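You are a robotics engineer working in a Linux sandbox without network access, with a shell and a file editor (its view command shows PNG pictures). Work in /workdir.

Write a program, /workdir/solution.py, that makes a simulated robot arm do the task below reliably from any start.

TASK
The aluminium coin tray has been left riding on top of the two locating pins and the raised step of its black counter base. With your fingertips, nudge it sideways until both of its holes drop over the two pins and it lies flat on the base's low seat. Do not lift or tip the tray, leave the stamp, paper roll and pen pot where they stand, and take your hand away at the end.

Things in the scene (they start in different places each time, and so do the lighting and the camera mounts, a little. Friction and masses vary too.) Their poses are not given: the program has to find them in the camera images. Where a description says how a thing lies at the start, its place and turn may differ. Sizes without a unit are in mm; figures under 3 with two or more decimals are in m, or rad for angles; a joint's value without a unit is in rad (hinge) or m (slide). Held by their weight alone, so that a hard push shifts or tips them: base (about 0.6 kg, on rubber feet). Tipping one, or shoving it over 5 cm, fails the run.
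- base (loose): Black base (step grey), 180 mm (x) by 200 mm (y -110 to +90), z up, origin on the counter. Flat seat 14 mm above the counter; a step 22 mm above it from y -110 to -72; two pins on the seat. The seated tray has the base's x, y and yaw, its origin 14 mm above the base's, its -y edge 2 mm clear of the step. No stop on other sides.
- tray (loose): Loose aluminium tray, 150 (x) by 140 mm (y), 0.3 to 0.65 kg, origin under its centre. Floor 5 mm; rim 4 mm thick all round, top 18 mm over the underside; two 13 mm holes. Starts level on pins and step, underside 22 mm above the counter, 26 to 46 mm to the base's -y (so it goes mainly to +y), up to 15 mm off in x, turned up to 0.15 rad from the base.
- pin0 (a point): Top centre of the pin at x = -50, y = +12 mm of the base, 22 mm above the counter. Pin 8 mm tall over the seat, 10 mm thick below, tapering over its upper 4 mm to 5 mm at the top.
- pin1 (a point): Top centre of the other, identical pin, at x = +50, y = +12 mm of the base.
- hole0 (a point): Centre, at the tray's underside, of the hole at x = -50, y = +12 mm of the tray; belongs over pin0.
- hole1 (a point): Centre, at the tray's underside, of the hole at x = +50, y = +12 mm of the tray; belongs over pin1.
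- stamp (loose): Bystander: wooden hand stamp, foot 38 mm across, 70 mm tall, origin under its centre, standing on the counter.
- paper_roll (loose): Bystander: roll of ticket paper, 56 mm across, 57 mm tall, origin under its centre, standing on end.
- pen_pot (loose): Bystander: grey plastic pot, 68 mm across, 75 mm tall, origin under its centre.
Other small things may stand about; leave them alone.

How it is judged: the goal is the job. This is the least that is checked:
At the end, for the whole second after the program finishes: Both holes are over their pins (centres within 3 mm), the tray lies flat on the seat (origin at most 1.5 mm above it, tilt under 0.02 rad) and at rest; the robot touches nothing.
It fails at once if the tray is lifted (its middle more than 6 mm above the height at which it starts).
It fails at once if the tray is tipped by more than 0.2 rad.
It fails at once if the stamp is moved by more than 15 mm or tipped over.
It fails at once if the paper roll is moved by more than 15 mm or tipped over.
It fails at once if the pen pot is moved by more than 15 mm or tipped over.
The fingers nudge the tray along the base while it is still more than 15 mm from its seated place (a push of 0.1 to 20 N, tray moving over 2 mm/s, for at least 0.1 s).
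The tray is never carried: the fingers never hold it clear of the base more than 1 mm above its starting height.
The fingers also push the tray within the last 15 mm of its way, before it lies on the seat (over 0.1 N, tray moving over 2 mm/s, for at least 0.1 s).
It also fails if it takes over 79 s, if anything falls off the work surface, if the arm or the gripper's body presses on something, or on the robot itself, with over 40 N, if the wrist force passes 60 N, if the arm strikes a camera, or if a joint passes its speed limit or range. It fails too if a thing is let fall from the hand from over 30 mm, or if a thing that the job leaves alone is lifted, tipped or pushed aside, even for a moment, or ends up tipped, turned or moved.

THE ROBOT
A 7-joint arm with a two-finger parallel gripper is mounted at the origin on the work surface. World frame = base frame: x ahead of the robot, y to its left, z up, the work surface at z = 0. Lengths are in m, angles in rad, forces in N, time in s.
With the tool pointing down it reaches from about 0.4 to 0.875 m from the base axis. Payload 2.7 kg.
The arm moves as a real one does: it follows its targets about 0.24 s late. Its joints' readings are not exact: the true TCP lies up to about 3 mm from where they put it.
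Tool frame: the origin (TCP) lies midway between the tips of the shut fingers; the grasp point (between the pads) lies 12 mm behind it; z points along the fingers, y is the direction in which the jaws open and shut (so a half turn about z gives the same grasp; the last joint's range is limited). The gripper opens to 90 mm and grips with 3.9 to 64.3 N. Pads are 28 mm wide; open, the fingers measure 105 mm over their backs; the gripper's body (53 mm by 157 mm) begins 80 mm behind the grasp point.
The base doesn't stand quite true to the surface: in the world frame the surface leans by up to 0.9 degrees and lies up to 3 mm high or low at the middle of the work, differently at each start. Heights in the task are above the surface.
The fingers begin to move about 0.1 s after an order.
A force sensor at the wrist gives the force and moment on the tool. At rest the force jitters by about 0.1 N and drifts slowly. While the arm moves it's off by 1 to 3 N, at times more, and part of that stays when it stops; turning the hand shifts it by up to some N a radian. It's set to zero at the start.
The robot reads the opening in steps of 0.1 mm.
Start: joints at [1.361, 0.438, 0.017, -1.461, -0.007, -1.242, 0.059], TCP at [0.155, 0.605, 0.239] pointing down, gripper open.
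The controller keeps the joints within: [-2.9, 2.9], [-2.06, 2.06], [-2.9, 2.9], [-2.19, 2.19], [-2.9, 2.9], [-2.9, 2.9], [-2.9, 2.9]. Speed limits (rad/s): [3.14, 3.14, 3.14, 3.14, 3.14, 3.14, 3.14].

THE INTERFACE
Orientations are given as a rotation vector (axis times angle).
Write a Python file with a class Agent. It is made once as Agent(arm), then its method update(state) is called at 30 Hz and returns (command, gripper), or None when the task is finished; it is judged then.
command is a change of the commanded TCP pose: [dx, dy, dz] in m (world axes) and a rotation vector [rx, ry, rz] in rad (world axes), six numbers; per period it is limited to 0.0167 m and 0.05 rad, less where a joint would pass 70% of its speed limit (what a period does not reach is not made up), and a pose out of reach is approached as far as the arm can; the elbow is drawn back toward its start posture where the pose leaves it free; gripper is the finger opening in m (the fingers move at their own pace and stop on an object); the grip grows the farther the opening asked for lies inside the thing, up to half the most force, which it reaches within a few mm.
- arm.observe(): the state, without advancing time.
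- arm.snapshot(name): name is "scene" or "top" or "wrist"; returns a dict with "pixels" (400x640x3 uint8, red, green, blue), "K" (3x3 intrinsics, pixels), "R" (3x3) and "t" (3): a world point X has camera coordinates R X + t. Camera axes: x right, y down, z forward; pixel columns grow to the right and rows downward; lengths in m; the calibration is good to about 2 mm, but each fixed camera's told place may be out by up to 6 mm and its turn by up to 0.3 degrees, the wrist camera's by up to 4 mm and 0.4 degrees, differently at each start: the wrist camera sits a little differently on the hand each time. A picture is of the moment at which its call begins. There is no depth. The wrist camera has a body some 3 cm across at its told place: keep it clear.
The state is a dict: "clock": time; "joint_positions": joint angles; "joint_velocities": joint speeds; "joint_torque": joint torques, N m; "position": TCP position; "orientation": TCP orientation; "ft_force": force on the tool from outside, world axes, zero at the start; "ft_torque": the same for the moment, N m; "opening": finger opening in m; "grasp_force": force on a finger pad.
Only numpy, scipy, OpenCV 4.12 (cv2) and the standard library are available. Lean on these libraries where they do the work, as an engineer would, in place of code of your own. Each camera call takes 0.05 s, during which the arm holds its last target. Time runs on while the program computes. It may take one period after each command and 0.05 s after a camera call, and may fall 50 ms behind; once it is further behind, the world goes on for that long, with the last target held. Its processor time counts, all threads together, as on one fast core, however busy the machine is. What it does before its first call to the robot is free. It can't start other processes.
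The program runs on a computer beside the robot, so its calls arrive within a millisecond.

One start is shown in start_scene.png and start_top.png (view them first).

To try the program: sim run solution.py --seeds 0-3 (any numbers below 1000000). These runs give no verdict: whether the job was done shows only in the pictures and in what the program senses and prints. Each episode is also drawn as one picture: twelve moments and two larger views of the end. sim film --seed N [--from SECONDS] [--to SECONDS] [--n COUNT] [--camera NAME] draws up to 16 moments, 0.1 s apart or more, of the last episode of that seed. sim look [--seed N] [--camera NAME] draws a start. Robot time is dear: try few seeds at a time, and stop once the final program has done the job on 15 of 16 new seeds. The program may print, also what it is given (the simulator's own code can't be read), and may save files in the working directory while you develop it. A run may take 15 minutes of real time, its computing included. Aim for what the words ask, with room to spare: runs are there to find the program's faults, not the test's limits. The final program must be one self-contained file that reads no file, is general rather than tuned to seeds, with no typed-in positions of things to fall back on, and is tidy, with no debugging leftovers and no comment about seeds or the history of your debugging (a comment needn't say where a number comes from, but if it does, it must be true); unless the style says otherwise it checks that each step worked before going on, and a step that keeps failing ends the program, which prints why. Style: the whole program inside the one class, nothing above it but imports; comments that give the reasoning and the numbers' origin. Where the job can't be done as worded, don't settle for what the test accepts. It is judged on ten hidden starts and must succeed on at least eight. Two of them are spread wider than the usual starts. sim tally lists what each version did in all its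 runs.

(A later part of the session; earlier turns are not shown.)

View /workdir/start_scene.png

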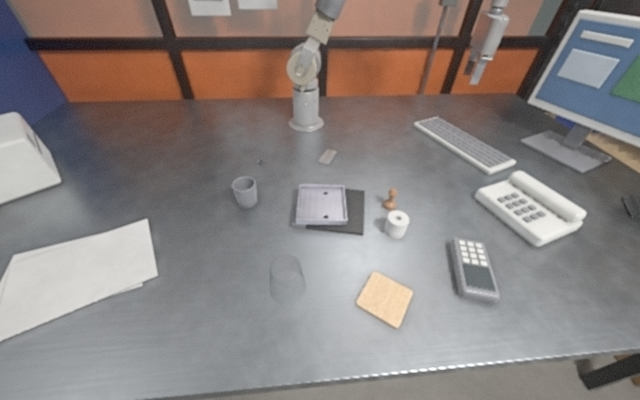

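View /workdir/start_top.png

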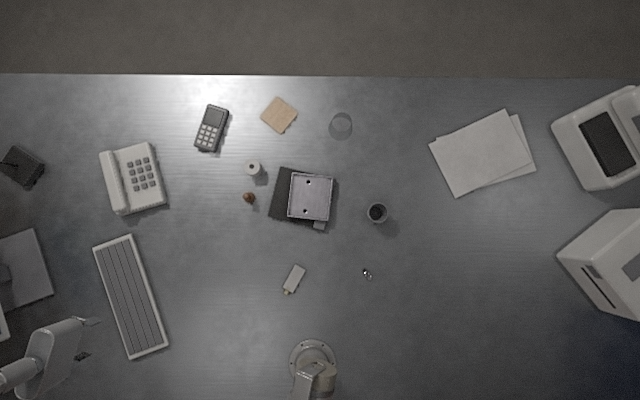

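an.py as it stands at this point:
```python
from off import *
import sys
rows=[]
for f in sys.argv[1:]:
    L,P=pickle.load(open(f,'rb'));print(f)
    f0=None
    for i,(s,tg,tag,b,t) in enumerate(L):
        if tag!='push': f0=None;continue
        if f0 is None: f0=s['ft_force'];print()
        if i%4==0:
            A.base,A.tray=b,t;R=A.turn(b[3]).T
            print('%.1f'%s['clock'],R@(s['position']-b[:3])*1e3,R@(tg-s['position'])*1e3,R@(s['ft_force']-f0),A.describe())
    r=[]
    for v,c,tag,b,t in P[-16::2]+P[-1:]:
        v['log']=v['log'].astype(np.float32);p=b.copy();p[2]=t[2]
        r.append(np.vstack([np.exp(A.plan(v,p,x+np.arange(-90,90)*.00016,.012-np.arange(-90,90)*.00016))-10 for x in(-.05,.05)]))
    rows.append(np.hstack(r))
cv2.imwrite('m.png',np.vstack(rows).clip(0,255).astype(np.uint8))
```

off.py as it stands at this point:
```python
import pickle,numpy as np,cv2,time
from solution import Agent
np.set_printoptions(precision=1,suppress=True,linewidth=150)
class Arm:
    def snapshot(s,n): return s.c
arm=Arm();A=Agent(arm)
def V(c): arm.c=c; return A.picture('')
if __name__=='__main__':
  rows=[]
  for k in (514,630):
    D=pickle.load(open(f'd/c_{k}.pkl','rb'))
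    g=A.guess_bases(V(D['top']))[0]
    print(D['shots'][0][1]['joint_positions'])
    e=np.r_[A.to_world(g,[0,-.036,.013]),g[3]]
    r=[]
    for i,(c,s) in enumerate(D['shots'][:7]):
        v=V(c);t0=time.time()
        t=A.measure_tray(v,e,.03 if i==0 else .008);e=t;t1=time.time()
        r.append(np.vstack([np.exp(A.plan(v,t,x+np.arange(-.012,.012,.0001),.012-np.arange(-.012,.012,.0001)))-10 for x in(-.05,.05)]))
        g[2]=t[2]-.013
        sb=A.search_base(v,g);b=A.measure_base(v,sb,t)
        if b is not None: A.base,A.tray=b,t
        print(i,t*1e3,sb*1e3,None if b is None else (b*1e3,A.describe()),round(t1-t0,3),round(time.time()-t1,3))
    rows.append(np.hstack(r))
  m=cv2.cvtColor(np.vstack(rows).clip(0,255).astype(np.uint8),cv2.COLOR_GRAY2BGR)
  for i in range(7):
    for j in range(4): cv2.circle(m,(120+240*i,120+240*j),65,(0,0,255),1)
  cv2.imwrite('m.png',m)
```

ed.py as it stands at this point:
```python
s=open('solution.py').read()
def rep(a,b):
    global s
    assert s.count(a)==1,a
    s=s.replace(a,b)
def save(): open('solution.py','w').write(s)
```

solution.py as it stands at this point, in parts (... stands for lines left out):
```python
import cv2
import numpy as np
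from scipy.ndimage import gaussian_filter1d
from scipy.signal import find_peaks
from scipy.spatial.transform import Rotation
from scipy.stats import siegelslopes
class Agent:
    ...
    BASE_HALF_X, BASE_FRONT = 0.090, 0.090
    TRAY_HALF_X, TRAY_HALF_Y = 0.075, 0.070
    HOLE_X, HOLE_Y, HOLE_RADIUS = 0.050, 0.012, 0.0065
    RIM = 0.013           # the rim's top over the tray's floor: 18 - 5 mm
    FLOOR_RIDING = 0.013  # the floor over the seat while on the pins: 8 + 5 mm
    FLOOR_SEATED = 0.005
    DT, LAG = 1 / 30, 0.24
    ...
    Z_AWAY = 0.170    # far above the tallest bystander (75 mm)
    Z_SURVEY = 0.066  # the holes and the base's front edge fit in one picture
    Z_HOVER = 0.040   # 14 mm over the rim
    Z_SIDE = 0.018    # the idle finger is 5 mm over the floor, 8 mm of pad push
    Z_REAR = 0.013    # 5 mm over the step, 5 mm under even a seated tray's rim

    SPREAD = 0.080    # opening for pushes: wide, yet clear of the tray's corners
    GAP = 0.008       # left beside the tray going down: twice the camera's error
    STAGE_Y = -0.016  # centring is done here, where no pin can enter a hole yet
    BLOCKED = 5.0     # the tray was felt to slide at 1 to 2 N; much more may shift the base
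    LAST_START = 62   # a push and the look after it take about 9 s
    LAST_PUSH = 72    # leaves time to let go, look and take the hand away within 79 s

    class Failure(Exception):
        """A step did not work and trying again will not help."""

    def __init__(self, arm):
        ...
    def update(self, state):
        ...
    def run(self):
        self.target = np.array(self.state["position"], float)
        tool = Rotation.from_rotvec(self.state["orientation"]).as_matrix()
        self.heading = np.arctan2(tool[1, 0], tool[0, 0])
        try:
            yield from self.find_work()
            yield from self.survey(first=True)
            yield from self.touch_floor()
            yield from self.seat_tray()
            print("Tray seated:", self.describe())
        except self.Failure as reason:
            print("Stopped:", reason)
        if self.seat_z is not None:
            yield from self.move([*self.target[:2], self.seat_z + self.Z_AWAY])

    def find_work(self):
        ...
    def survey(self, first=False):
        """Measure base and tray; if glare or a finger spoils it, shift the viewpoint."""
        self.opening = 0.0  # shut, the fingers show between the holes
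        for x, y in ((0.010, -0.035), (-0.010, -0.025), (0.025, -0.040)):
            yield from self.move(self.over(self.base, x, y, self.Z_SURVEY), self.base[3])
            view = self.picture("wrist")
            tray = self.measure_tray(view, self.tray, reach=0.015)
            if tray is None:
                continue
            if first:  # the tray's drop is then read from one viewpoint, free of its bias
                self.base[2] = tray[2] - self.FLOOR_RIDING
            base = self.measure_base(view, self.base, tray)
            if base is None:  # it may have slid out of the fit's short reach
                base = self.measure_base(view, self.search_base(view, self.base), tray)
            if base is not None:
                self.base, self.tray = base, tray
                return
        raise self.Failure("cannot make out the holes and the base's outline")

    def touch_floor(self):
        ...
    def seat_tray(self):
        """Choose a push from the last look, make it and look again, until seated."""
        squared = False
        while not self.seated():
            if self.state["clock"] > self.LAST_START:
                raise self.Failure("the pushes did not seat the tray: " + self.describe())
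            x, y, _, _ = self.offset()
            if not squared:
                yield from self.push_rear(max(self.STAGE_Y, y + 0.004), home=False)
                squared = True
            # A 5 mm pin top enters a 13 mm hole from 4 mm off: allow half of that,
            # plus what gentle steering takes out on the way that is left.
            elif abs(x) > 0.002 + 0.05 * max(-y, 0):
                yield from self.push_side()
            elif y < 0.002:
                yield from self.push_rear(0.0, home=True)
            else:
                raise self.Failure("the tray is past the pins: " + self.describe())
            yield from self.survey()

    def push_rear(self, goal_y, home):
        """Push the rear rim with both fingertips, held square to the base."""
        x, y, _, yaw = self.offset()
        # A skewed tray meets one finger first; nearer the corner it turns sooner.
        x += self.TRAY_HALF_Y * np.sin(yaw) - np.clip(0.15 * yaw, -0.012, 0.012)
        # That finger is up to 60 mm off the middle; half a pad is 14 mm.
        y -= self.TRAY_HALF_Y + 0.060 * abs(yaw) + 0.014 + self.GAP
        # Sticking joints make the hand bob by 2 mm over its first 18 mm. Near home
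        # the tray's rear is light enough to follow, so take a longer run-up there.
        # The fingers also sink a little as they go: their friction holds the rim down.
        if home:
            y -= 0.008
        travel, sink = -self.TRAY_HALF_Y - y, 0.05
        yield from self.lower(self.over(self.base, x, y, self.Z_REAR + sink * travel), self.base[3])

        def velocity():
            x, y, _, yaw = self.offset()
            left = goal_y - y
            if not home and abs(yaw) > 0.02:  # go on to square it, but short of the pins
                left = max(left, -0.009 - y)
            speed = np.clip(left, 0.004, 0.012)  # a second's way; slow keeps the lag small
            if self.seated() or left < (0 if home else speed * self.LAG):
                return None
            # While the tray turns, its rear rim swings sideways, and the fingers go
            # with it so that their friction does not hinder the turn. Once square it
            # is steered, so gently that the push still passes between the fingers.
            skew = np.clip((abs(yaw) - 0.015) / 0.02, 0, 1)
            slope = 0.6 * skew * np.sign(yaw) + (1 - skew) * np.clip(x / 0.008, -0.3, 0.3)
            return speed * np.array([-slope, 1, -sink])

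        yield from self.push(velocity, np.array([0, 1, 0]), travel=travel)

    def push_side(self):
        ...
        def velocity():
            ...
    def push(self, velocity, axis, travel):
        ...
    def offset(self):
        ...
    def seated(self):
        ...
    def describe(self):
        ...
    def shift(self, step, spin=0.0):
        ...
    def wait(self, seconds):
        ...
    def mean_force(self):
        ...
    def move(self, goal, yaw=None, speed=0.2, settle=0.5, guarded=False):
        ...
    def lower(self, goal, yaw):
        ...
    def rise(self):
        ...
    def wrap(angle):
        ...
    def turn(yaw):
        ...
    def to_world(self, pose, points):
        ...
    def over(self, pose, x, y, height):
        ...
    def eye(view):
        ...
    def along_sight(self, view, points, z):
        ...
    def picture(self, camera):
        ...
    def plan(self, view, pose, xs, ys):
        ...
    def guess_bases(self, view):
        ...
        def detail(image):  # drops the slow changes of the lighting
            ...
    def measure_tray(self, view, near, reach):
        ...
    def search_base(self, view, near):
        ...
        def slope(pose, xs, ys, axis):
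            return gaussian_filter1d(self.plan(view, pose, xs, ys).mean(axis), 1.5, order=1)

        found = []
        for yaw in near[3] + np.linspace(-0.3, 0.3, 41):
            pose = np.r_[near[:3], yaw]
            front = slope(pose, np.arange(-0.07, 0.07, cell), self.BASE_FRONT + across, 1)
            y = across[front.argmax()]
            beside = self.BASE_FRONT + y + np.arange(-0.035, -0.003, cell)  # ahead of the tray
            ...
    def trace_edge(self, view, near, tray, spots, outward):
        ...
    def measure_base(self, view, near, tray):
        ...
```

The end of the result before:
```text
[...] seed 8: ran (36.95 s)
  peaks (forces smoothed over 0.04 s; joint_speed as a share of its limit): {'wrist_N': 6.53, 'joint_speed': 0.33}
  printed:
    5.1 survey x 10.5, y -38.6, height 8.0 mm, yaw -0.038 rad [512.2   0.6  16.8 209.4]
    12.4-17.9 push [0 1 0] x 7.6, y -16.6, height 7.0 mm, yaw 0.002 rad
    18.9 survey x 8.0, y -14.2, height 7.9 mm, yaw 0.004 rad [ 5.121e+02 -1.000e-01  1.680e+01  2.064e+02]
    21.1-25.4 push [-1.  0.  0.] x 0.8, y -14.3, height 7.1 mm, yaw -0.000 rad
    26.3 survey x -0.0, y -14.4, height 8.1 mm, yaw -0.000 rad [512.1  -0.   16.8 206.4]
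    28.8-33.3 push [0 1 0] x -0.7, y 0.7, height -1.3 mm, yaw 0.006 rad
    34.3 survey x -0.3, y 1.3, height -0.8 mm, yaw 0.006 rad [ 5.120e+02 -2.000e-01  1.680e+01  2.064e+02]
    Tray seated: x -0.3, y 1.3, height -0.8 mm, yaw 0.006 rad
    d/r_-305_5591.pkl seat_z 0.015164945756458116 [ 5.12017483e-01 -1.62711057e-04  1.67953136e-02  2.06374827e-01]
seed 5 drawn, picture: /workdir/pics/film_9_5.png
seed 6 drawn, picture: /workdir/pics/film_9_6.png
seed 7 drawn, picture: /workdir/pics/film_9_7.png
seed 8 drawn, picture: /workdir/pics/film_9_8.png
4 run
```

```bash
cd /workdir; python3 an.py d/r_-411_5743.pkl | awk 'NR%1==0' | cut -c1-130; python3 an.py d/r_-262_5536.pkl d/r_-411_5743.pkl d/r_-191_5619.pkl d/r_-305_5591.pkl >/dev/null
cat > sv.py <<'E'
from off import *
import sys
ims=[]
for f in sys.argv[1:]:
    L,P=pickle.load(open(f,'rb'))
    for v,c,tag,b,t in P:
        if tag!='survey':continue
        v['log']=v['log'].astype(np.float32)
        t=A.measure_tray(v,t,.015)
        im=cv2.cvtColor((np.exp(v['log'])-10).clip(0,255).astype(np.uint8),cv2.COLOR_GRAY2BGR)
        o=[]
        for sp,a in (([(x,.09) for x in np.linspace(-.08,.08,27)],np.pi/2),([(.09,y) for y in np.linspace(0,.084,15)],0),([(-.09,y) for y in np.linspace(0,.084,15)],np.pi)):
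            r=A.trace_edge(v,b,t,sp,a)
            o.append((len(r),np.median(r*[1e3,1e3,1],axis=0)))
            for x,y,_ in r:
                q=v['K']@(v['R']@A.to_world(b,[x,y,0])+v['t']);cv2.circle(im,(round(q[0]/q[2]),round(q[1]/q[2])),1,(0,0,255),-1)
        print(f,o)
        ims.append(im[:300,140:540])
while len(ims)%4: ims.append(ims[0]*0)
cv2.imwrite('m2.png',np.vstack([np.hstack(ims[i:i+4]) for i in range(0,len(ims),4)]))
E
python3 sv.py d/r_-262_5536.pkl d/r_-411_5743.pkl d/r_-191_5619.pkl d/r_-305_5591.pkl
```

View /workdir/m2.png

```text
d/r_-411_5743.pkl

12.4 [  18.7 -127.5   13.3] [-0.2 -0.4 -1. ] [-0.1  0.2  0.1] x 14.3, y -32.8, height 8.0 mm, yaw -0.052 rad
12.6 [  18.7 -127.5   13.2] [ 0.2  0.2 -1. ] [0.1 0.1 0.1] x 13.8, y -33.7, height 6.6 mm, yaw -0.052 rad
12.8 [  18.7 -127.3   13.2] [ 1.6  2.5 -1.1] [-0.   0.1  0. ] x 13.8, y -33.8, height 6.6 mm, yaw -0.050 rad
13.0 [  18.4 -127.    12.2] [ 3.3  4.5 -0.2] [ 0.   0.2 -0.1] x 13.8, y -33.7, height 6.6 mm, yaw -0.052 rad
13.2 [  18.3 -125.9   11.2] [4.8 5.9 0.7] [ 0.1  0.5 -0.4] x 13.8, y -33.8, height 6.6 mm, yaw -0.054 rad
13.4 [  22.7 -121.4   12.3] [ 1.9  3.7 -0.6] [ 0.1  0.1 -0.2] x 13.8, y -33.9, height 6.6 mm, yaw -0.052 rad
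13.6 [  24.1 -118.7   12.5] [ 2.   3.4 -0.9] [ 0.  -0.4 -0.1] x 13.8, y -33.8, height 6.6 mm, yaw -0.050 rad
13.8 [  25.4 -116.3   12.5] [ 1.8  3.4 -1. ] [ 0.4 -0.3 -0.1] x 14.0, y -31.8, height 6.6 mm, yaw -0.026 rad
14.0 [  27.1 -113.4   12.4] [ 0.1  2.9 -1.1] [-0.  -0.1 -0.1] x 13.9, y -30.9, height 7.0 mm, yaw -0.010 rad
14.2 [  27.5 -111.3   12.4] [-1.   3.2 -1.2] [ 0.  -0.5  0.8] x 13.8, y -29.8, height 6.6 mm, yaw 0.002 rad
14.3 [  27.6 -109.    12.4] [-1.8  3.3 -1.3] [ 0.1 -0.6  0.9] x 14.2, y -26.3, height 6.6 mm, yaw 0.004 rad
14.6 [  27.7 -106.2   12.4] [-2.5  2.3 -1.4] [ 0.2 -0.5  0.8] x 14.1, y -24.4, height 6.6 mm, yaw 0.002 rad
14.8 [  25.6 -104.2   11.3] [-0.9  1.7 -0.3] [-0.1 -0.2  0.5] x 14.2, y -22.7, height 6.6 mm, yaw 0.004 rad
14.9 [  24.6 -102.8   10.3] [-0.1  1.3  0.6] [ 0.2 -0.6  0.5] x 12.7, y -20.0, height 6.6 mm, yaw 0.002 rad
15.2 [  23.8 -101.5   10. ] [0.4 0.8 0.9] [ 0.2 -0.2 -0.5] x 12.5, y -19.2, height 6.6 mm, yaw 0.002 rad
15.4 [  23.9 -100.7   11.1] [ 0.   0.8 -0.2] [ 0.2 -0.2 -0.3] x 12.3, y -18.4, height 6.6 mm, yaw 0.002 rad
15.6 [  24.1 -100.2   11.7] [-0.4  1.1 -0.9] [ 0.2 -0.4 -0.7] x 12.5, y -17.4, height 6.6 mm, yaw 0.002 rad
15.8 [ 24.  -99.3  11.8] [-0.4  0.7 -1. ] [ 0.4 -0.2 -0.7] x 12.4, y -16.9, height 7.0 mm, yaw 0.002 rad
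15.9 [ 23.9 -98.3  11.7] [-0.3 -0.4 -1. ] [ 0.3 -0.2 -0.1] x 12.4, y -16.9, height 7.0 mm, yaw 0.002 rad
16.1 [ 23.9 -98.   11.7] [-0.3 -2.3 -1. ] [ 0.4 -0.3 -0.1] x 12.4, y -16.9, height 7.0 mm, yaw 0.002 rad
16.2 [ 23.9 -98.   11.7] [-0.3 -7.  -1. ] [ 0.5 -0.2 -0.1] x 12.4, y -16.9, height 7.0 mm, yaw 0.002 rad
16.3 [ 23.8 -98.1  11.7] [ -0.2 -10.4  -0.9] [ 0.3  0.5 -0.4] x 12.4, y -16.9, height 7.0 mm, yaw 0.002 rad
16.4 [  23.7 -101.5   11.7] [-0.1 -7.1 -0.9] [0.3 0.3 0.1] x 12.4, y -16.9, height 7.0 mm, yaw 0.002 rad
16.6 [  23.6 -105.2   11.7] [ 0.  -3.5 -0.9] [ 0.2  0.5 -0.3] x 12.4, y -16.9, height 7.0 mm, yaw 0.002 rad
16.7 [  23.5 -107.1   11.7] [ 0.1 -1.6 -0.9] [0.4 0.  0. ] x 12.4, y -16.9, height 7.0 mm, yaw 0.002 rad
16.9 [  23.5 -107.8   11.7] [ 0.1 -0.8 -0.9] [0.3 0.3 0.1] x 12.4, y -16.9, height 7.0 mm, yaw 0.002 rad
17.0 [  23.5 -108.1   11.7] [ 0.1 -0.5  5.7] [ 0.3  0.2 -0.2] x 12.4, y -16.9, height 7.0 mm, yaw 0.002 rad
17.1 [  23.7 -108.2   12.5] [-0.1 -0.5 17.2] [ 0.4  0.3 -0.3] x 12.4, y -16.9, height 7.0 mm, yaw 0.002 rad
17.2 [  21.2 -108.1   18.7] [ 2.4 -0.6 17.6] [-0.4  0.4 -0.4] x 12.4, y -16.9, height 7.0 mm, yaw 0.002 rad

20.8 [ 55.8 -13.4  15.4] [-0.2 -0.5 -1.1] [ 0.3 -0.   0. ] x 12.6, y -14.2, height 7.9 mm, yaw 0.006 rad
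20.9 [ 55.8 -13.4  15.4] [-0.7 -0.5 -1. ] [ 0.2 -0.1 -0. ] x 12.8, y -14.7, height 7.5 mm, yaw 0.006 rad
21.1 [ 55.4 -13.5  15. ] [-2.3 -0.5 -0.7] [ 0.2 -0.  -0.1] x 13.0, y -14.6, height 7.5 mm, yaw 0.008 rad
21.3 [ 53.5 -13.8  13.7] [-2.4 -0.2  0.7] [ 0.5  0.1 -0.2] x 12.9, y -14.7, height 7.2 mm, yaw 0.008 rad
21.5 [ 51.3 -14.1  12.1] [-2.2  0.2  2.2] [ 0.1  0.2 -0. ] x 12.9, y -14.8, height 7.2 mm, yaw 0.006 rad
21.7 [ 49.3 -13.5  13.1] [-2.3 -0.4  1.3] [0.2 0.1 0.2] x 13.0, y -14.6, height 7.5 mm, yaw 0.008 rad
21.9 [ 48.  -12.5  14.6] [-3.  -1.4 -0.3] [0.3 0.4 0. ] x 13.0, y -14.6, height 7.5 mm, yaw 0.008 rad
22.1 [ 46.4 -11.5  15. ] [-3.3 -2.4 -0.6] [ 0.6  0.3 -0.7] x 12.6, y -14.6, height 7.5 mm, yaw 0.008 rad
22.3 [ 44.  -12.1  15.1] [-2.9 -1.8 -0.8] [ 0.1  0.5 -0.5] x 11.1, y -14.4, height 7.5 mm, yaw 0.012 rad
22.5 [ 42.1 -13.2  15.2] [-3.  -0.7 -0.9] [ 0.6  0.4 -0.6] x 9.6, y -15.1, height 7.5 mm, yaw 0.002 rad
22.7 [ 40.3 -13.4  15.2] [-2.7 -0.5 -0.9] [ 0.6  0.5 -0.9] x 6.4, y -16.0, height 7.2 mm, yaw -0.000 rad
22.9 [ 38.3 -13.5  15.2] [-1.9 -0.4 -0.9] [ 0.7  0.3 -0.6] x 5.2, y -16.1, height 7.5 mm, yaw 0.002 rad
23.1 [ 37.1 -13.5  15.3] [-1.5 -0.4 -0.9] [ 0.6  0.4 -0.7] x 4.1, y -16.4, height 7.2 mm, yaw 0.004 rad
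23.3 [ 36.2 -13.5  15.3] [-1.4 -0.4 -0.9] [ 0.6  0.1 -0.4] x 2.4, y -16.4, height 7.5 mm, yaw 0.008 rad
23.5 [ 35.3 -13.5  15.3] [-1.3 -0.4 -0.9] [ 0.8 -0.1 -0.4] x 1.8, y -16.5, height 7.5 mm, yaw 0.006 rad
23.7 [ 34.5 -13.5  15.3] [-1.3 -0.4 -0.9] [ 0.6 -0.  -0.2] x 1.2, y -16.4, height 7.5 mm, yaw 0.008 rad
23.9 [ 33.8 -13.5  15.3] [-0.6 -0.4 -0.9] [ 0.9 -0.1 -0.4] x 0.6, y -16.5, height 7.5 mm, yaw 0.008 rad
24.0 [ 33.5 -13.5  15.3] [-0.1 -0.4 -0.9] [ 0.9  0.1 -0.3] x 0.6, y -16.5, height 7.5 mm, yaw 0.008 rad
24.2 [ 33.4 -13.5  15.3] [ 3.5 -0.4 -0.9] [ 0.9 -0.1 -0.3] x 0.6, y -16.5, height 7.5 mm, yaw 0.008 rad
24.3 [ 33.4 -13.5  15.3] [ 8.2 -0.4 -0.9] [ 1.  -0.2 -0.3] x 0.6, y -16.5, height 7.5 mm, yaw 0.008 rad
24.4 [ 36.6 -13.   17.1] [ 6.6 -0.9 -2.7] [-0.  -0.  -0.1] x 0.6, y -16.5, height 7.5 mm, yaw 0.008 rad
24.6 [ 41.3 -12.2  18.2] [ 1.9 -1.7 -3.8] [0.6 0.1 0. ] x 0.6, y -16.5, height 7.5 mm, yaw 0.008 rad
24.7 [ 42.5 -12.4  16.8] [ 0.7 -1.5 -2.4] [ 0.1 -0.  -0.3] x 0.6, y -16.5, height 7.5 mm, yaw 0.008 rad
24.8 [ 42.8 -13.6  15.8] [ 0.4 -0.4 -1.4] [-0.1  0.1 -0.1] x 0.6, y -16.5, height 7.5 mm, yaw 0.008 rad
25.0 [ 43.  -14.4  15.4] [0.2 0.5 0.5] [ 0.4 -0.1 -0.1] x 0.6, y -16.5, height 7.5 mm, yaw 0.008 rad
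25.1 [ 43.  -14.9  15.5] [0.2 1.  9.8] [ 0.6  0.6 -0.2] x 0.6, y -16.5, height 7.5 mm, yaw 0.008 rad
25.2 [ 41.9 -14.9  16.3] [ 1.3  1.  18.4] [ 0.2  0.4 -0.6] x 0.6, y -16.5, height 7.5 mm, yaw 0.008 rad
25.4 [ 41.6 -14.   22.8] [ 1.6  0.1 13.5] [0.2 0.3 0.2] x 0.6, y -16.5, height 7.5 mm, yaw 0.008 rad

28.8 [  -1.2 -117.4   12.9] [-0.   0.8 -1.2] [0. 0. 0.] x -0.8, y -16.3, height 7.5 mm, yaw 0.006 rad
28.9 [  -1.2 -117.4   12.8] [-0.   0.8 -1.1] [-0.2 -0.1  0.1] x -0.8, y -16.3, height 7.5 mm, yaw 0.006 rad
29.1 [  -1.3 -117.4   12.7] [ 0.3  2.6 -1.1] [-0.   0.  -0.1] x -1.3, y -16.7, height 6.8 mm, yaw 0.002 rad
29.2 [  -1.2 -116.5   12.5] [ 0.6  4.  -1. ] [-0.2 -0.2  0.1] x -1.3, y -16.6, height 6.8 mm, yaw 0.004 rad
29.5 [  -1.2 -115.4   12.1] [ 1.   5.4 -0.8] [ 0.  -0.2  0.4] x -1.2, y -16.7, height 6.5 mm, yaw 0.002 rad
29.7 [  -1.1 -112.1   11.9] [ 1.3  4.5 -0.7] [ 0.1  0.5 -0.3] x -1.2, y -16.7, height 6.5 mm, yaw 0.002 rad
29.9 [  -1.  -109.    11.6] [ 1.6  3.7 -0.5] [-0.  -0.2  0.3] x -1.2, y -16.7, height 6.5 mm, yaw 0.002 rad
30.1 [  -1.  -105.9   11.3] [ 1.9  3.1 -0.3] [-0.  -0.2 -0.1] x -1.1, y -16.6, height 6.8 mm, yaw 0.004 rad
30.3 [  -0.7 -102.8   11. ] [ 2.   2.4 -0.1] [0.1 0.1 0.3] x -1.1, y -16.7, height 6.8 mm, yaw 0.002 rad
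30.4 [   0.9 -100.7   11.6] [ 0.7  2.7 -0.8] [-0.3 -0.1  0.3] x -1.1, y -16.7, height 6.8 mm, yaw 0.002 rad
30.7 [  1.6 -98.2  11.6] [ 0.3  2.5 -1. ] [-0.5 -0.4  0.5] x -1.0, y -16.3, height 6.5 mm, yaw 0.002 rad
30.9 [  2.1 -96.   11.6] [ 0.   2.8 -1. ] [-0.3 -0.7  0.9] x -0.5, y -14.7, height 6.8 mm, yaw 0.002 rad
31.1 [  2.4 -93.8  11.5] [-0.2  3.  -1.1] [-0.2 -0.7  1. ] x 0.1, y -11.1, height 6.8 mm, yaw 0.002 rad
31.3 [  2.4 -91.1  11.3] [-0.3  2.3 -1.1] [-0.3 -0.7  1.2] x 0.0, y -9.2, height 6.8 mm, yaw -0.000 rad
31.5 [  2.4 -89.1  11.3] [-0.3  1.9 -1.1] [-0.4 -0.8  0.9] x 0.0, y -7.4, height 6.8 mm, yaw -0.000 rad
31.6 [  2.4 -87.7  11.2] [-0.3  1.5 -1.1] [-0.2 -0.9  0.6] x 0.1, y -4.7, height 6.1 mm, yaw 0.002 rad
31.9 [  2.4 -86.1  11.1] [-0.3  0.9 -1. ] [-0.3  0.   0.2] x -0.2, y -1.9, height 3.2 mm, yaw 0.004 rad
32.1 [  2.4 -85.3  11.1] [-0.3  0.2 -1. ] [-0.3  0.2  0.3] x -0.6, y 1.3, height -1.3 mm, yaw -0.000 rad
32.2 [  2.4 -84.9  11.1] [-0.3 -0.2 -1. ] [-0.3 -0.   0.3] x -0.6, y 1.3, height -1.3 mm, yaw -0.000 rad
32.3 [  2.4 -84.8  11.1] [-0.3 -2.9 -1. ] [-0.2 -0.   0.1] x -0.6, y 1.3, height -1.3 mm, yaw -0.000 rad
32.5 [  2.4 -84.8  11.1] [-0.3 -7.7 -1. ] [-0.3 -0.1  0.3] x -0.6, y 1.3, height -1.3 mm, yaw -0.000 rad
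32.6 [  2.4 -85.5  11.1] [-0.3 -9.6 -1. ] [-0.5  0.4  0.2] x -0.6, y 1.3, height -1.3 mm, yaw -0.000 rad
32.7 [  2.4 -89.4  11.1] [-0.3 -5.7 -1. ] [-0.4  0.3 -0.1] x -0.6, y 1.3, height -1.3 mm, yaw -0.000 rad
32.9 [  2.3 -92.4  11.1] [-0.2 -2.7 -1. ] [0.1 0.5 0.1] x -0.6, y 1.3, height -1.3 mm, yaw -0.000 rad
33.0 [  2.3 -93.8  11.1] [-0.2 -1.3 -1. ] [-0.2  0.5  0.2] x -0.6, y 1.3, height -1.3 mm, yaw -0.000 rad
33.1 [  2.3 -94.3  11.1] [-0.2 -0.7 -0.5] [-0.2  0.2 -0. ] x -0.6, y 1.3, height -1.3 mm, yaw -0.000 rad
33.3 [  2.3 -94.5  11.1] [-0.2 -0.6  8.9] [-0.1  0.2 -0. ] x -0.6, y 1.3, height -1.3 mm, yaw -0.000 rad
33.4 [  1.2 -94.5  11.2] [ 0.9 -0.6 21.1] [-0.4  0.1 -0.2] x -0.6, y 1.3, height -1.3 mm, yaw -0.000 rad
33.5 [  0.1 -94.4  17.9] [ 2.  -0.7 18.4] [ 0.1  0.2 -0.3] x -0.6, y 1.3, height -1.3 mm, yaw -0.000 rad
d/r_-262_5536.pkl [(27, array([  0. ,  90.3, 257.8])), (15, array([ 90.3,  42. , 258.3])), (7, array([-91.5,  66. , 255.2]))]
d/r_-262_5536.pkl [(27, array([  0. ,  89.7, 245. ])), (15, array([ 90.5,  42. , 262.3])), (4, array([-90.5,  75. , 287.4]))]
d/r_-262_5536.pkl [(27, array([  0. ,  90.7, 238.4])), (4, array([ 91. ,  75. , 262.6])), (15, array([-90.5,  42. , 243.3]))]
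d/r_-262_5536.pkl [(27, array([ -0. ,  89.9, 306.5])), (15, array([ 90.3,  42. , 270.9])), (15, array([-90.5,  42. , 235.5]))]
d/r_-411_5743.pkl [(27, array([  0. ,  90.7, 318.6])), (8, array([ 89.1,  63. , 183.4])), (15, array([-89.3,  42. , 214.8]))]
d/r_-411_5743.pkl [(27, array([ -0. ,  89.9, 346.2])), (4, array([ 89.1,  75. , 200.4])), (15, array([-89.5,  42. , 217.4]))]
d/r_-411_5743.pkl [(27, array([ -0. ,  89.9, 332. ])), (6, array([ 89.3,  69. , 205.8])), (15, array([-88.9,  42. , 261.7]))]
d/r_-411_5743.pkl [(27, array([  0. ,  90.1, 357.6])), (15, array([ 88.7,  42. , 282.3])), (15, array([-89.3,  42. , 253.8]))]
d/r_-191_5619.pkl [(27, array([  0. ,  90.3, 378.3])), (15, array([ 90.3,  42. , 275.1])), (8, array([-89.1,  63. ,  88.4]))]
d/r_-191_5619.pkl [(27, array([ -0. ,  89.9, 393.2])), (15, array([ 90.1,  42. , 288.1])), (4, array([-90. ,  75. ,  99.7]))]
d/r_-191_5619.pkl [(27, array([ -0. ,  89.9, 351.5])), (4, array([ 90.1,  75. , 295.5])), (15, array([-88.7,  42. , 263.3]))]
d/r_-191_5619.pkl [(27, array([  0. ,  90.1, 394. ])), (15, array([ 89.3,  42. , 292.6])), (15, array([-89.5,  42. , 215.3]))]
d/r_-305_5591.pkl [(27, array([-0. , 86.1, 74.3])), (10, array([ 87.1,  57. , 242.7])), (15, array([-90.7,  42. , 320.4]))]
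d/r_-305_5591.pkl [(27, array([ -0. ,  89.3, 139.3])), (4, array([ 89.3,  75. , 266.2])), (15, array([-89.3,  42. , 335.3]))]
d/r_-305_5591.pkl [(27, array([  0. ,  90.1, 191.7])), (4, array([ 89.3,  75. , 280.8])), (15, array([-89.3,  42. , 362.8]))]
d/r_-305_5591.pkl [(27, array([ -0. ,  89.9, 188. ])), (15, array([ 89.1,  42. , 315.4])), (15, array([-89.3,  42. , 344.3]))]
```

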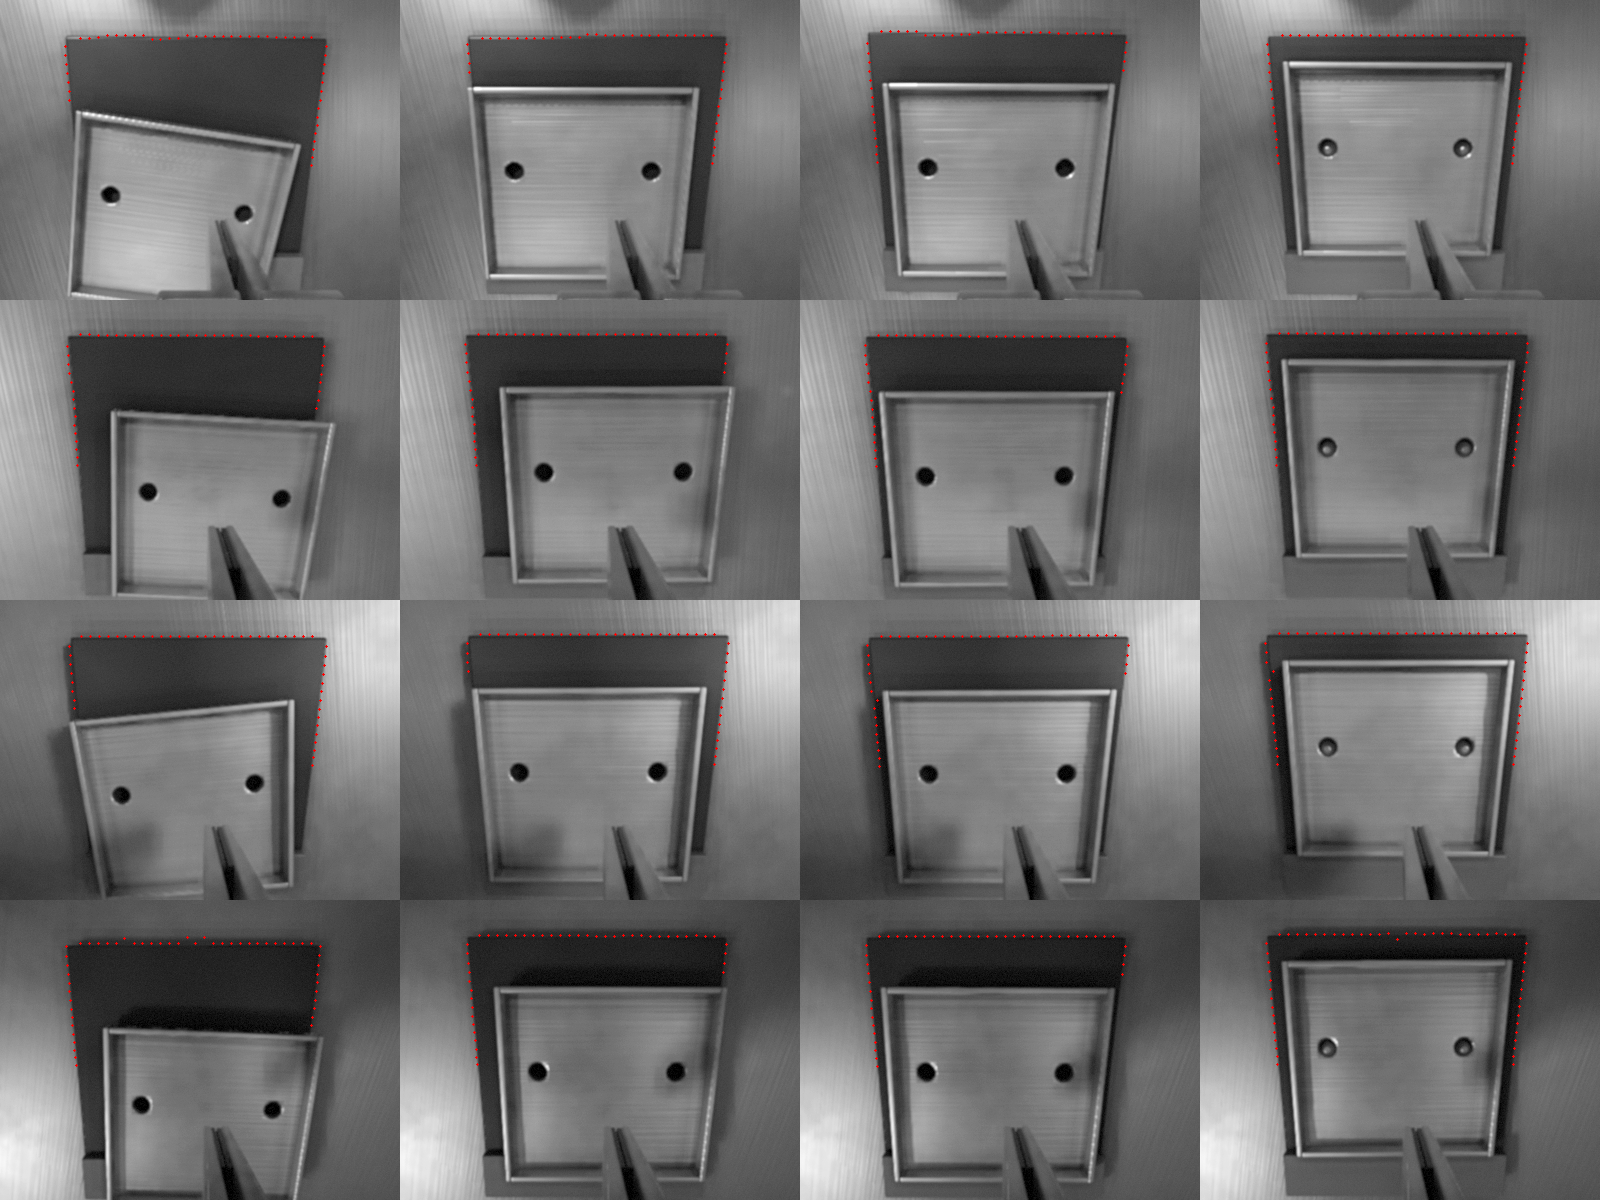

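```bash
cd /workdir; python3 - <<'E'
import ed
from ed import rep
rep('''            yield from self.move(self.over(self.base, x, y, self.Z_SURVEY)''','''            x += self.offset()[0] / 2  # midway between the base's middle and the tray's
            yield from self.move(self.over(self.base, x, y, self.Z_SURVEY)''')
rep("# the tray's drop is then read from one viewpoint, free of its bias","# later heights are read from nearly this spot, so its bias cancels")
rep('''            y = across[front.argmax()]
''','''            # The strongest edge may be a shadow's, with the seat's a few mm inside it.
            best = front.argmax()
            peaks, _ = find_peaks(front, height=0.3 * front[best])
            y = across[min(peaks[across[peaks] > across[best] - 0.010], default=best)]
''')
rep('''        squared = False
''','')
rep('''            if not squared:
                yield from self.push_rear(max(self.STAGE_Y, y + 0.004), home=False)
                squared = True
''','''            if y < self.STAGE_Y - 0.004:
                yield from self.push_rear(home=False)
''')
rep("self.push_rear(0.0, home=True)","self.push_rear(home=True)")
rep('''push_rear(self, goal_y, home):
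        """Push the rear rim with both fingertips, held square to the base."""''','''push_rear(self, home):
        """Push the rear rim, to STAGE_Y or home, with both fingertips square to the base."""''')
rep("left = goal_y - y","left = (0 if home else self.STAGE_Y) - y")
rep('''        # The fingers also sink a little as they go: their friction holds the rim down.
        if home:
            y -= 0.008
        travel, sink = -self.TRAY_HALF_Y - y, 0.05
''','''        if home:
            y -= 0.008
        # A fingertip was seen to touch 10 mm ahead of the TCP; allow 6 mm for error.
        travel = -self.TRAY_HALF_Y - 0.004 - y
        sink = 0.05  # the fingers sink as they go, so that their friction holds the rim down
''')
rep("BLOCKED = 5.0 ","BLOCKED = 6.0 ")
rep("self.seat_z + self.Z_AWAY])","self.seat_z + self.Z_AWAY], settle=0.3)")
ed.save()
E
python3 off.py | cut -c1-170 | sed -n '2,4p;10,12p'
cat >> dbg_tail.py <<'E'
        F=np.array([l[0]['ft_force'] for l in s.L if l[0]['clock']>t]);F=F-F[:6].mean(0);print('   maxF %.1f'%np.linalg.norm(F[:,:2],axis=1).max())
E
cat solution.py dbg_tail.py > dbg.py
(cat dbg.py; cat <<'E'
    def push_rear(s,home):
        if home and not hasattr(s,'bad'):
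            s.bad=1
            s.base[:3]=s.to_world(s.base,[0.007,0,0])
            yield from s.push_side()
        yield from super().push_rear(home)
E
) > miss.py; sim run miss.py --seeds 3-4
```

```text
0 [524.4 -11.5  29.1 302.2] [519.6  25.1  16.1 329.2] (array([518. ,  25.5,  16.1, 326. ]), 'x -5.7, y -37.1, height 8.0 mm, yaw -0.024 rad') 0.008 0.019
1 [524.6 -11.8  28.6 298.2] [518.7  24.8  15.6 329.2] (array([517.7,  25.4,  15.6, 323. ]), 'x -5.3, y -37.4, height 8.0 mm, yaw -0.025 rad') 0.003 0.019
2 [524.7 -11.4  28.1 300.2] [518.4  25.7  15.1 329.2] (array([517.5,  26. ,  15.1, 322.3]), 'x -5.0, y -37.7, height 8.0 mm, yaw -0.022 rad') 0.004 0.018
0 [ 621.  -112.5   24.8 -402.8] [ 627.2  -82.    11.8 -269.2] (array([ 627.9,  -81.7,   11.8, -265.1]), 'x 1.5, y -31.6, height 8.0 mm, yaw -0.138 rad') 0.005 0.02
1 [ 620.8 -112.7   25.9 -412.8] [ 627.   -82.9   12.9 -269.2] (array([ 627.2,  -82. ,   12.9, -269.2]), 'x 2.0, y -31.3, height 8.0 mm, yaw -0.144 rad') 0.004 0.02
2 [ 620.7 -111.9   27.9 -416.7] [ 627.   -82.9   14.9 -269.2] (array([ 627. ,  -81.8,   14.9, -269.2]), 'x 1.9, y -30.7, height 8.0 mm, yaw -0.148 rad') 0.003 0.018
seed 3: stopped at 66.17 s: the program stopped with an error, or used up its computing time (66.17 s)
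  peaks (forces smoothed over 0.04 s; joint_speed as a share of its limit): {'wrist_N': 7.0, 'joint_speed': 0.3}
  printed:
    Traceback (most recent call last):
      File "/workdir/miss.py", line 487, in update
        pickle.dump((s.L,s.P),open(n,'wb'))
        ~~~~~~~~~~~^^^^^^^^^^^^^^^^^^^^^^^^
    OSError: [Errno 27] File too large
    4.9 survey x -12.9, y -36.8, height 8.0 mm, yaw -0.113 rad [507.5  46.4  14.   75. ]
    12.0-17.6 push [0 1 0] x -9.0, y -16.6, height 7.4 mm, yaw 0.007 rad
       maxF 1.8
    18.7 survey x -8.1, y -14.7, height 7.4 mm, yaw 0.006 rad [507.1  46.3  14.   70.2]
    20.9-25.2 push [1. 0. 0.] x -0.7, y -14.7, height 9.3 mm, yaw -0.000 rad
       maxF 1.8
    26.2 survey x -0.0, y -15.6, height 8.8 mm, yaw 0.002 rad [507.8  46.4  14.   70.2]
    28.4-32.7 push [1. 0. 0.] x -0.6, y -15.2, height 9.2 mm, yaw -0.008 rad
       maxF 1.7
    35.2-40.6 push [0 1 0] x -0.3, y 0.0, height 8.1 mm, yaw 0.004 rad
       maxF 1.6
    41.5 survey x -3.4, y 1.3, height 9.5 mm, yaw -0.000 rad [518.1  46.8  14.   70.2]
    43.8-48.5 push [1. 0. 0.] x -0.6, y 1.4, height 9.5 mm, yaw -0.014 rad
       maxF 1.3
    49.5 survey x -2.6, y 0.3, height 8.1 mm, yaw -0.014 rad [521.1  47.2  14.   70.2]
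    51.8-56.2 push [1. 0. 0.] x -0.9, y 0.7, height 9.5 mm, yaw -0.020 rad
       maxF 1.4
    57.2 survey x -2.9, y -0.4, height 8.1 mm, yaw -0.018 rad [524.2  47.3  14.   70.2]
    59.4-64.0 push [1. 0. 0.] x -0.4, y 0.4, height 9.2 mm, yaw -0.026 rad
       maxF 1.7
    65.0 survey x -2.9, y -0.7, height 7.8 mm, yaw -0.022 rad [527.7  47.6  14.   70.2]
    Stopped: the pushes did not seat the tray: x -2.9, y -0.7, height 7.8 mm, yaw -0.022 rad
    d/r_-345_5393.pkl seat_z 0.011951921671176325 [0.52772757 0.04762865 0.01396953 0.07017861]
seed 4: stopped at 66.68 s: the program stopped with an error, or used up its computing time (66.68 s)
  peaks (forces smoothed over 0.04 s; joint_speed as a share of its limit): {'wrist_N': 6.36, 'joint_speed': 0.24}
  printed:
    Traceback (most recent call last):
      File "/workdir/miss.py", line 487, in update
        pickle.dump((s.L,s.P),open(n,'wb'))
        ~~~~~~~~~~~^^^^^^^^^^^^^^^^^^^^^^^^
    OSError: [Errno 27] File too large
    5.2 survey x 3.1, y -38.4, height 8.0 mm, yaw -0.092 rad [ 594.    11.9   14.8 -281.6]
    11.3-17.0 push [0 1 0] x -0.0, y -16.7, height 7.4 mm, yaw 0.006 rad
       maxF 1.6
    18.1 survey x 0.2, y -14.8, height 7.9 mm, yaw 0.004 rad [ 593.9   11.7   14.8 -280.5]
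    20.3-24.7 push [1. 0. 0.] x -0.9, y -14.5, height 7.5 mm, yaw 0.004 rad
       maxF 1.1
    27.3-32.5 push [0 1 0] x -0.3, y 0.2, height 7.1 mm, yaw 0.004 rad
       maxF 1.9
    33.5 survey x -2.9, y 1.5, height 8.1 mm, yaw 0.006 rad [ 603.7    8.8   14.8 -280.5]
    35.7-40.3 push [1. 0. 0.] x -0.9, y 1.5, height 7.3 mm, yaw 0.000 rad
       maxF 1.1
    41.3 survey x -4.1, y 0.6, height 8.2 mm, yaw 0.000 rad [ 607.2    7.9   14.8 -280.5]
    43.5-48.4 push [1. 0. 0.] x -0.6, y 0.7, height 7.1 mm, yaw -0.014 rad
       maxF 1.3
    49.5 survey x -3.9, y 0.0, height 7.6 mm, yaw -0.017 rad [ 610.5    6.7   14.8 -279. ]
    51.7-56.4 push [1. 0. 0.] x -0.9, y 0.4, height 6.5 mm, yaw -0.025 rad
       maxF 1.5
    57.4 survey x -4.3, y -0.2, height 7.9 mm, yaw -0.022 rad [ 613.8    5.9   14.8 -282.5]
    59.6-64.5 push [1. 0. 0.] x -0.4, y -0.2, height 6.3 mm, yaw -0.018 rad
       maxF 1.3
    65.6 survey x -3.7, y -0.3, height 7.8 mm, yaw -0.018 rad [ 616.9    4.7   14.8 -282.5]
    Stopped: the pushes did not seat the tray: x -3.7, y -0.3, height 7.8 mm, yaw -0.018 rad
    d/r_-143_5769.pkl seat_z 0.018132996361339575 [ 0.61689495  0.00468915  0.01484542 -0.28245716]
seed 3 drawn, picture: /workdir/pics/film_11_3.png
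seed 4 drawn, picture: /workdir/pics/film_11_4.png
2 run
```

View /workdir/pics/film_11_4.png

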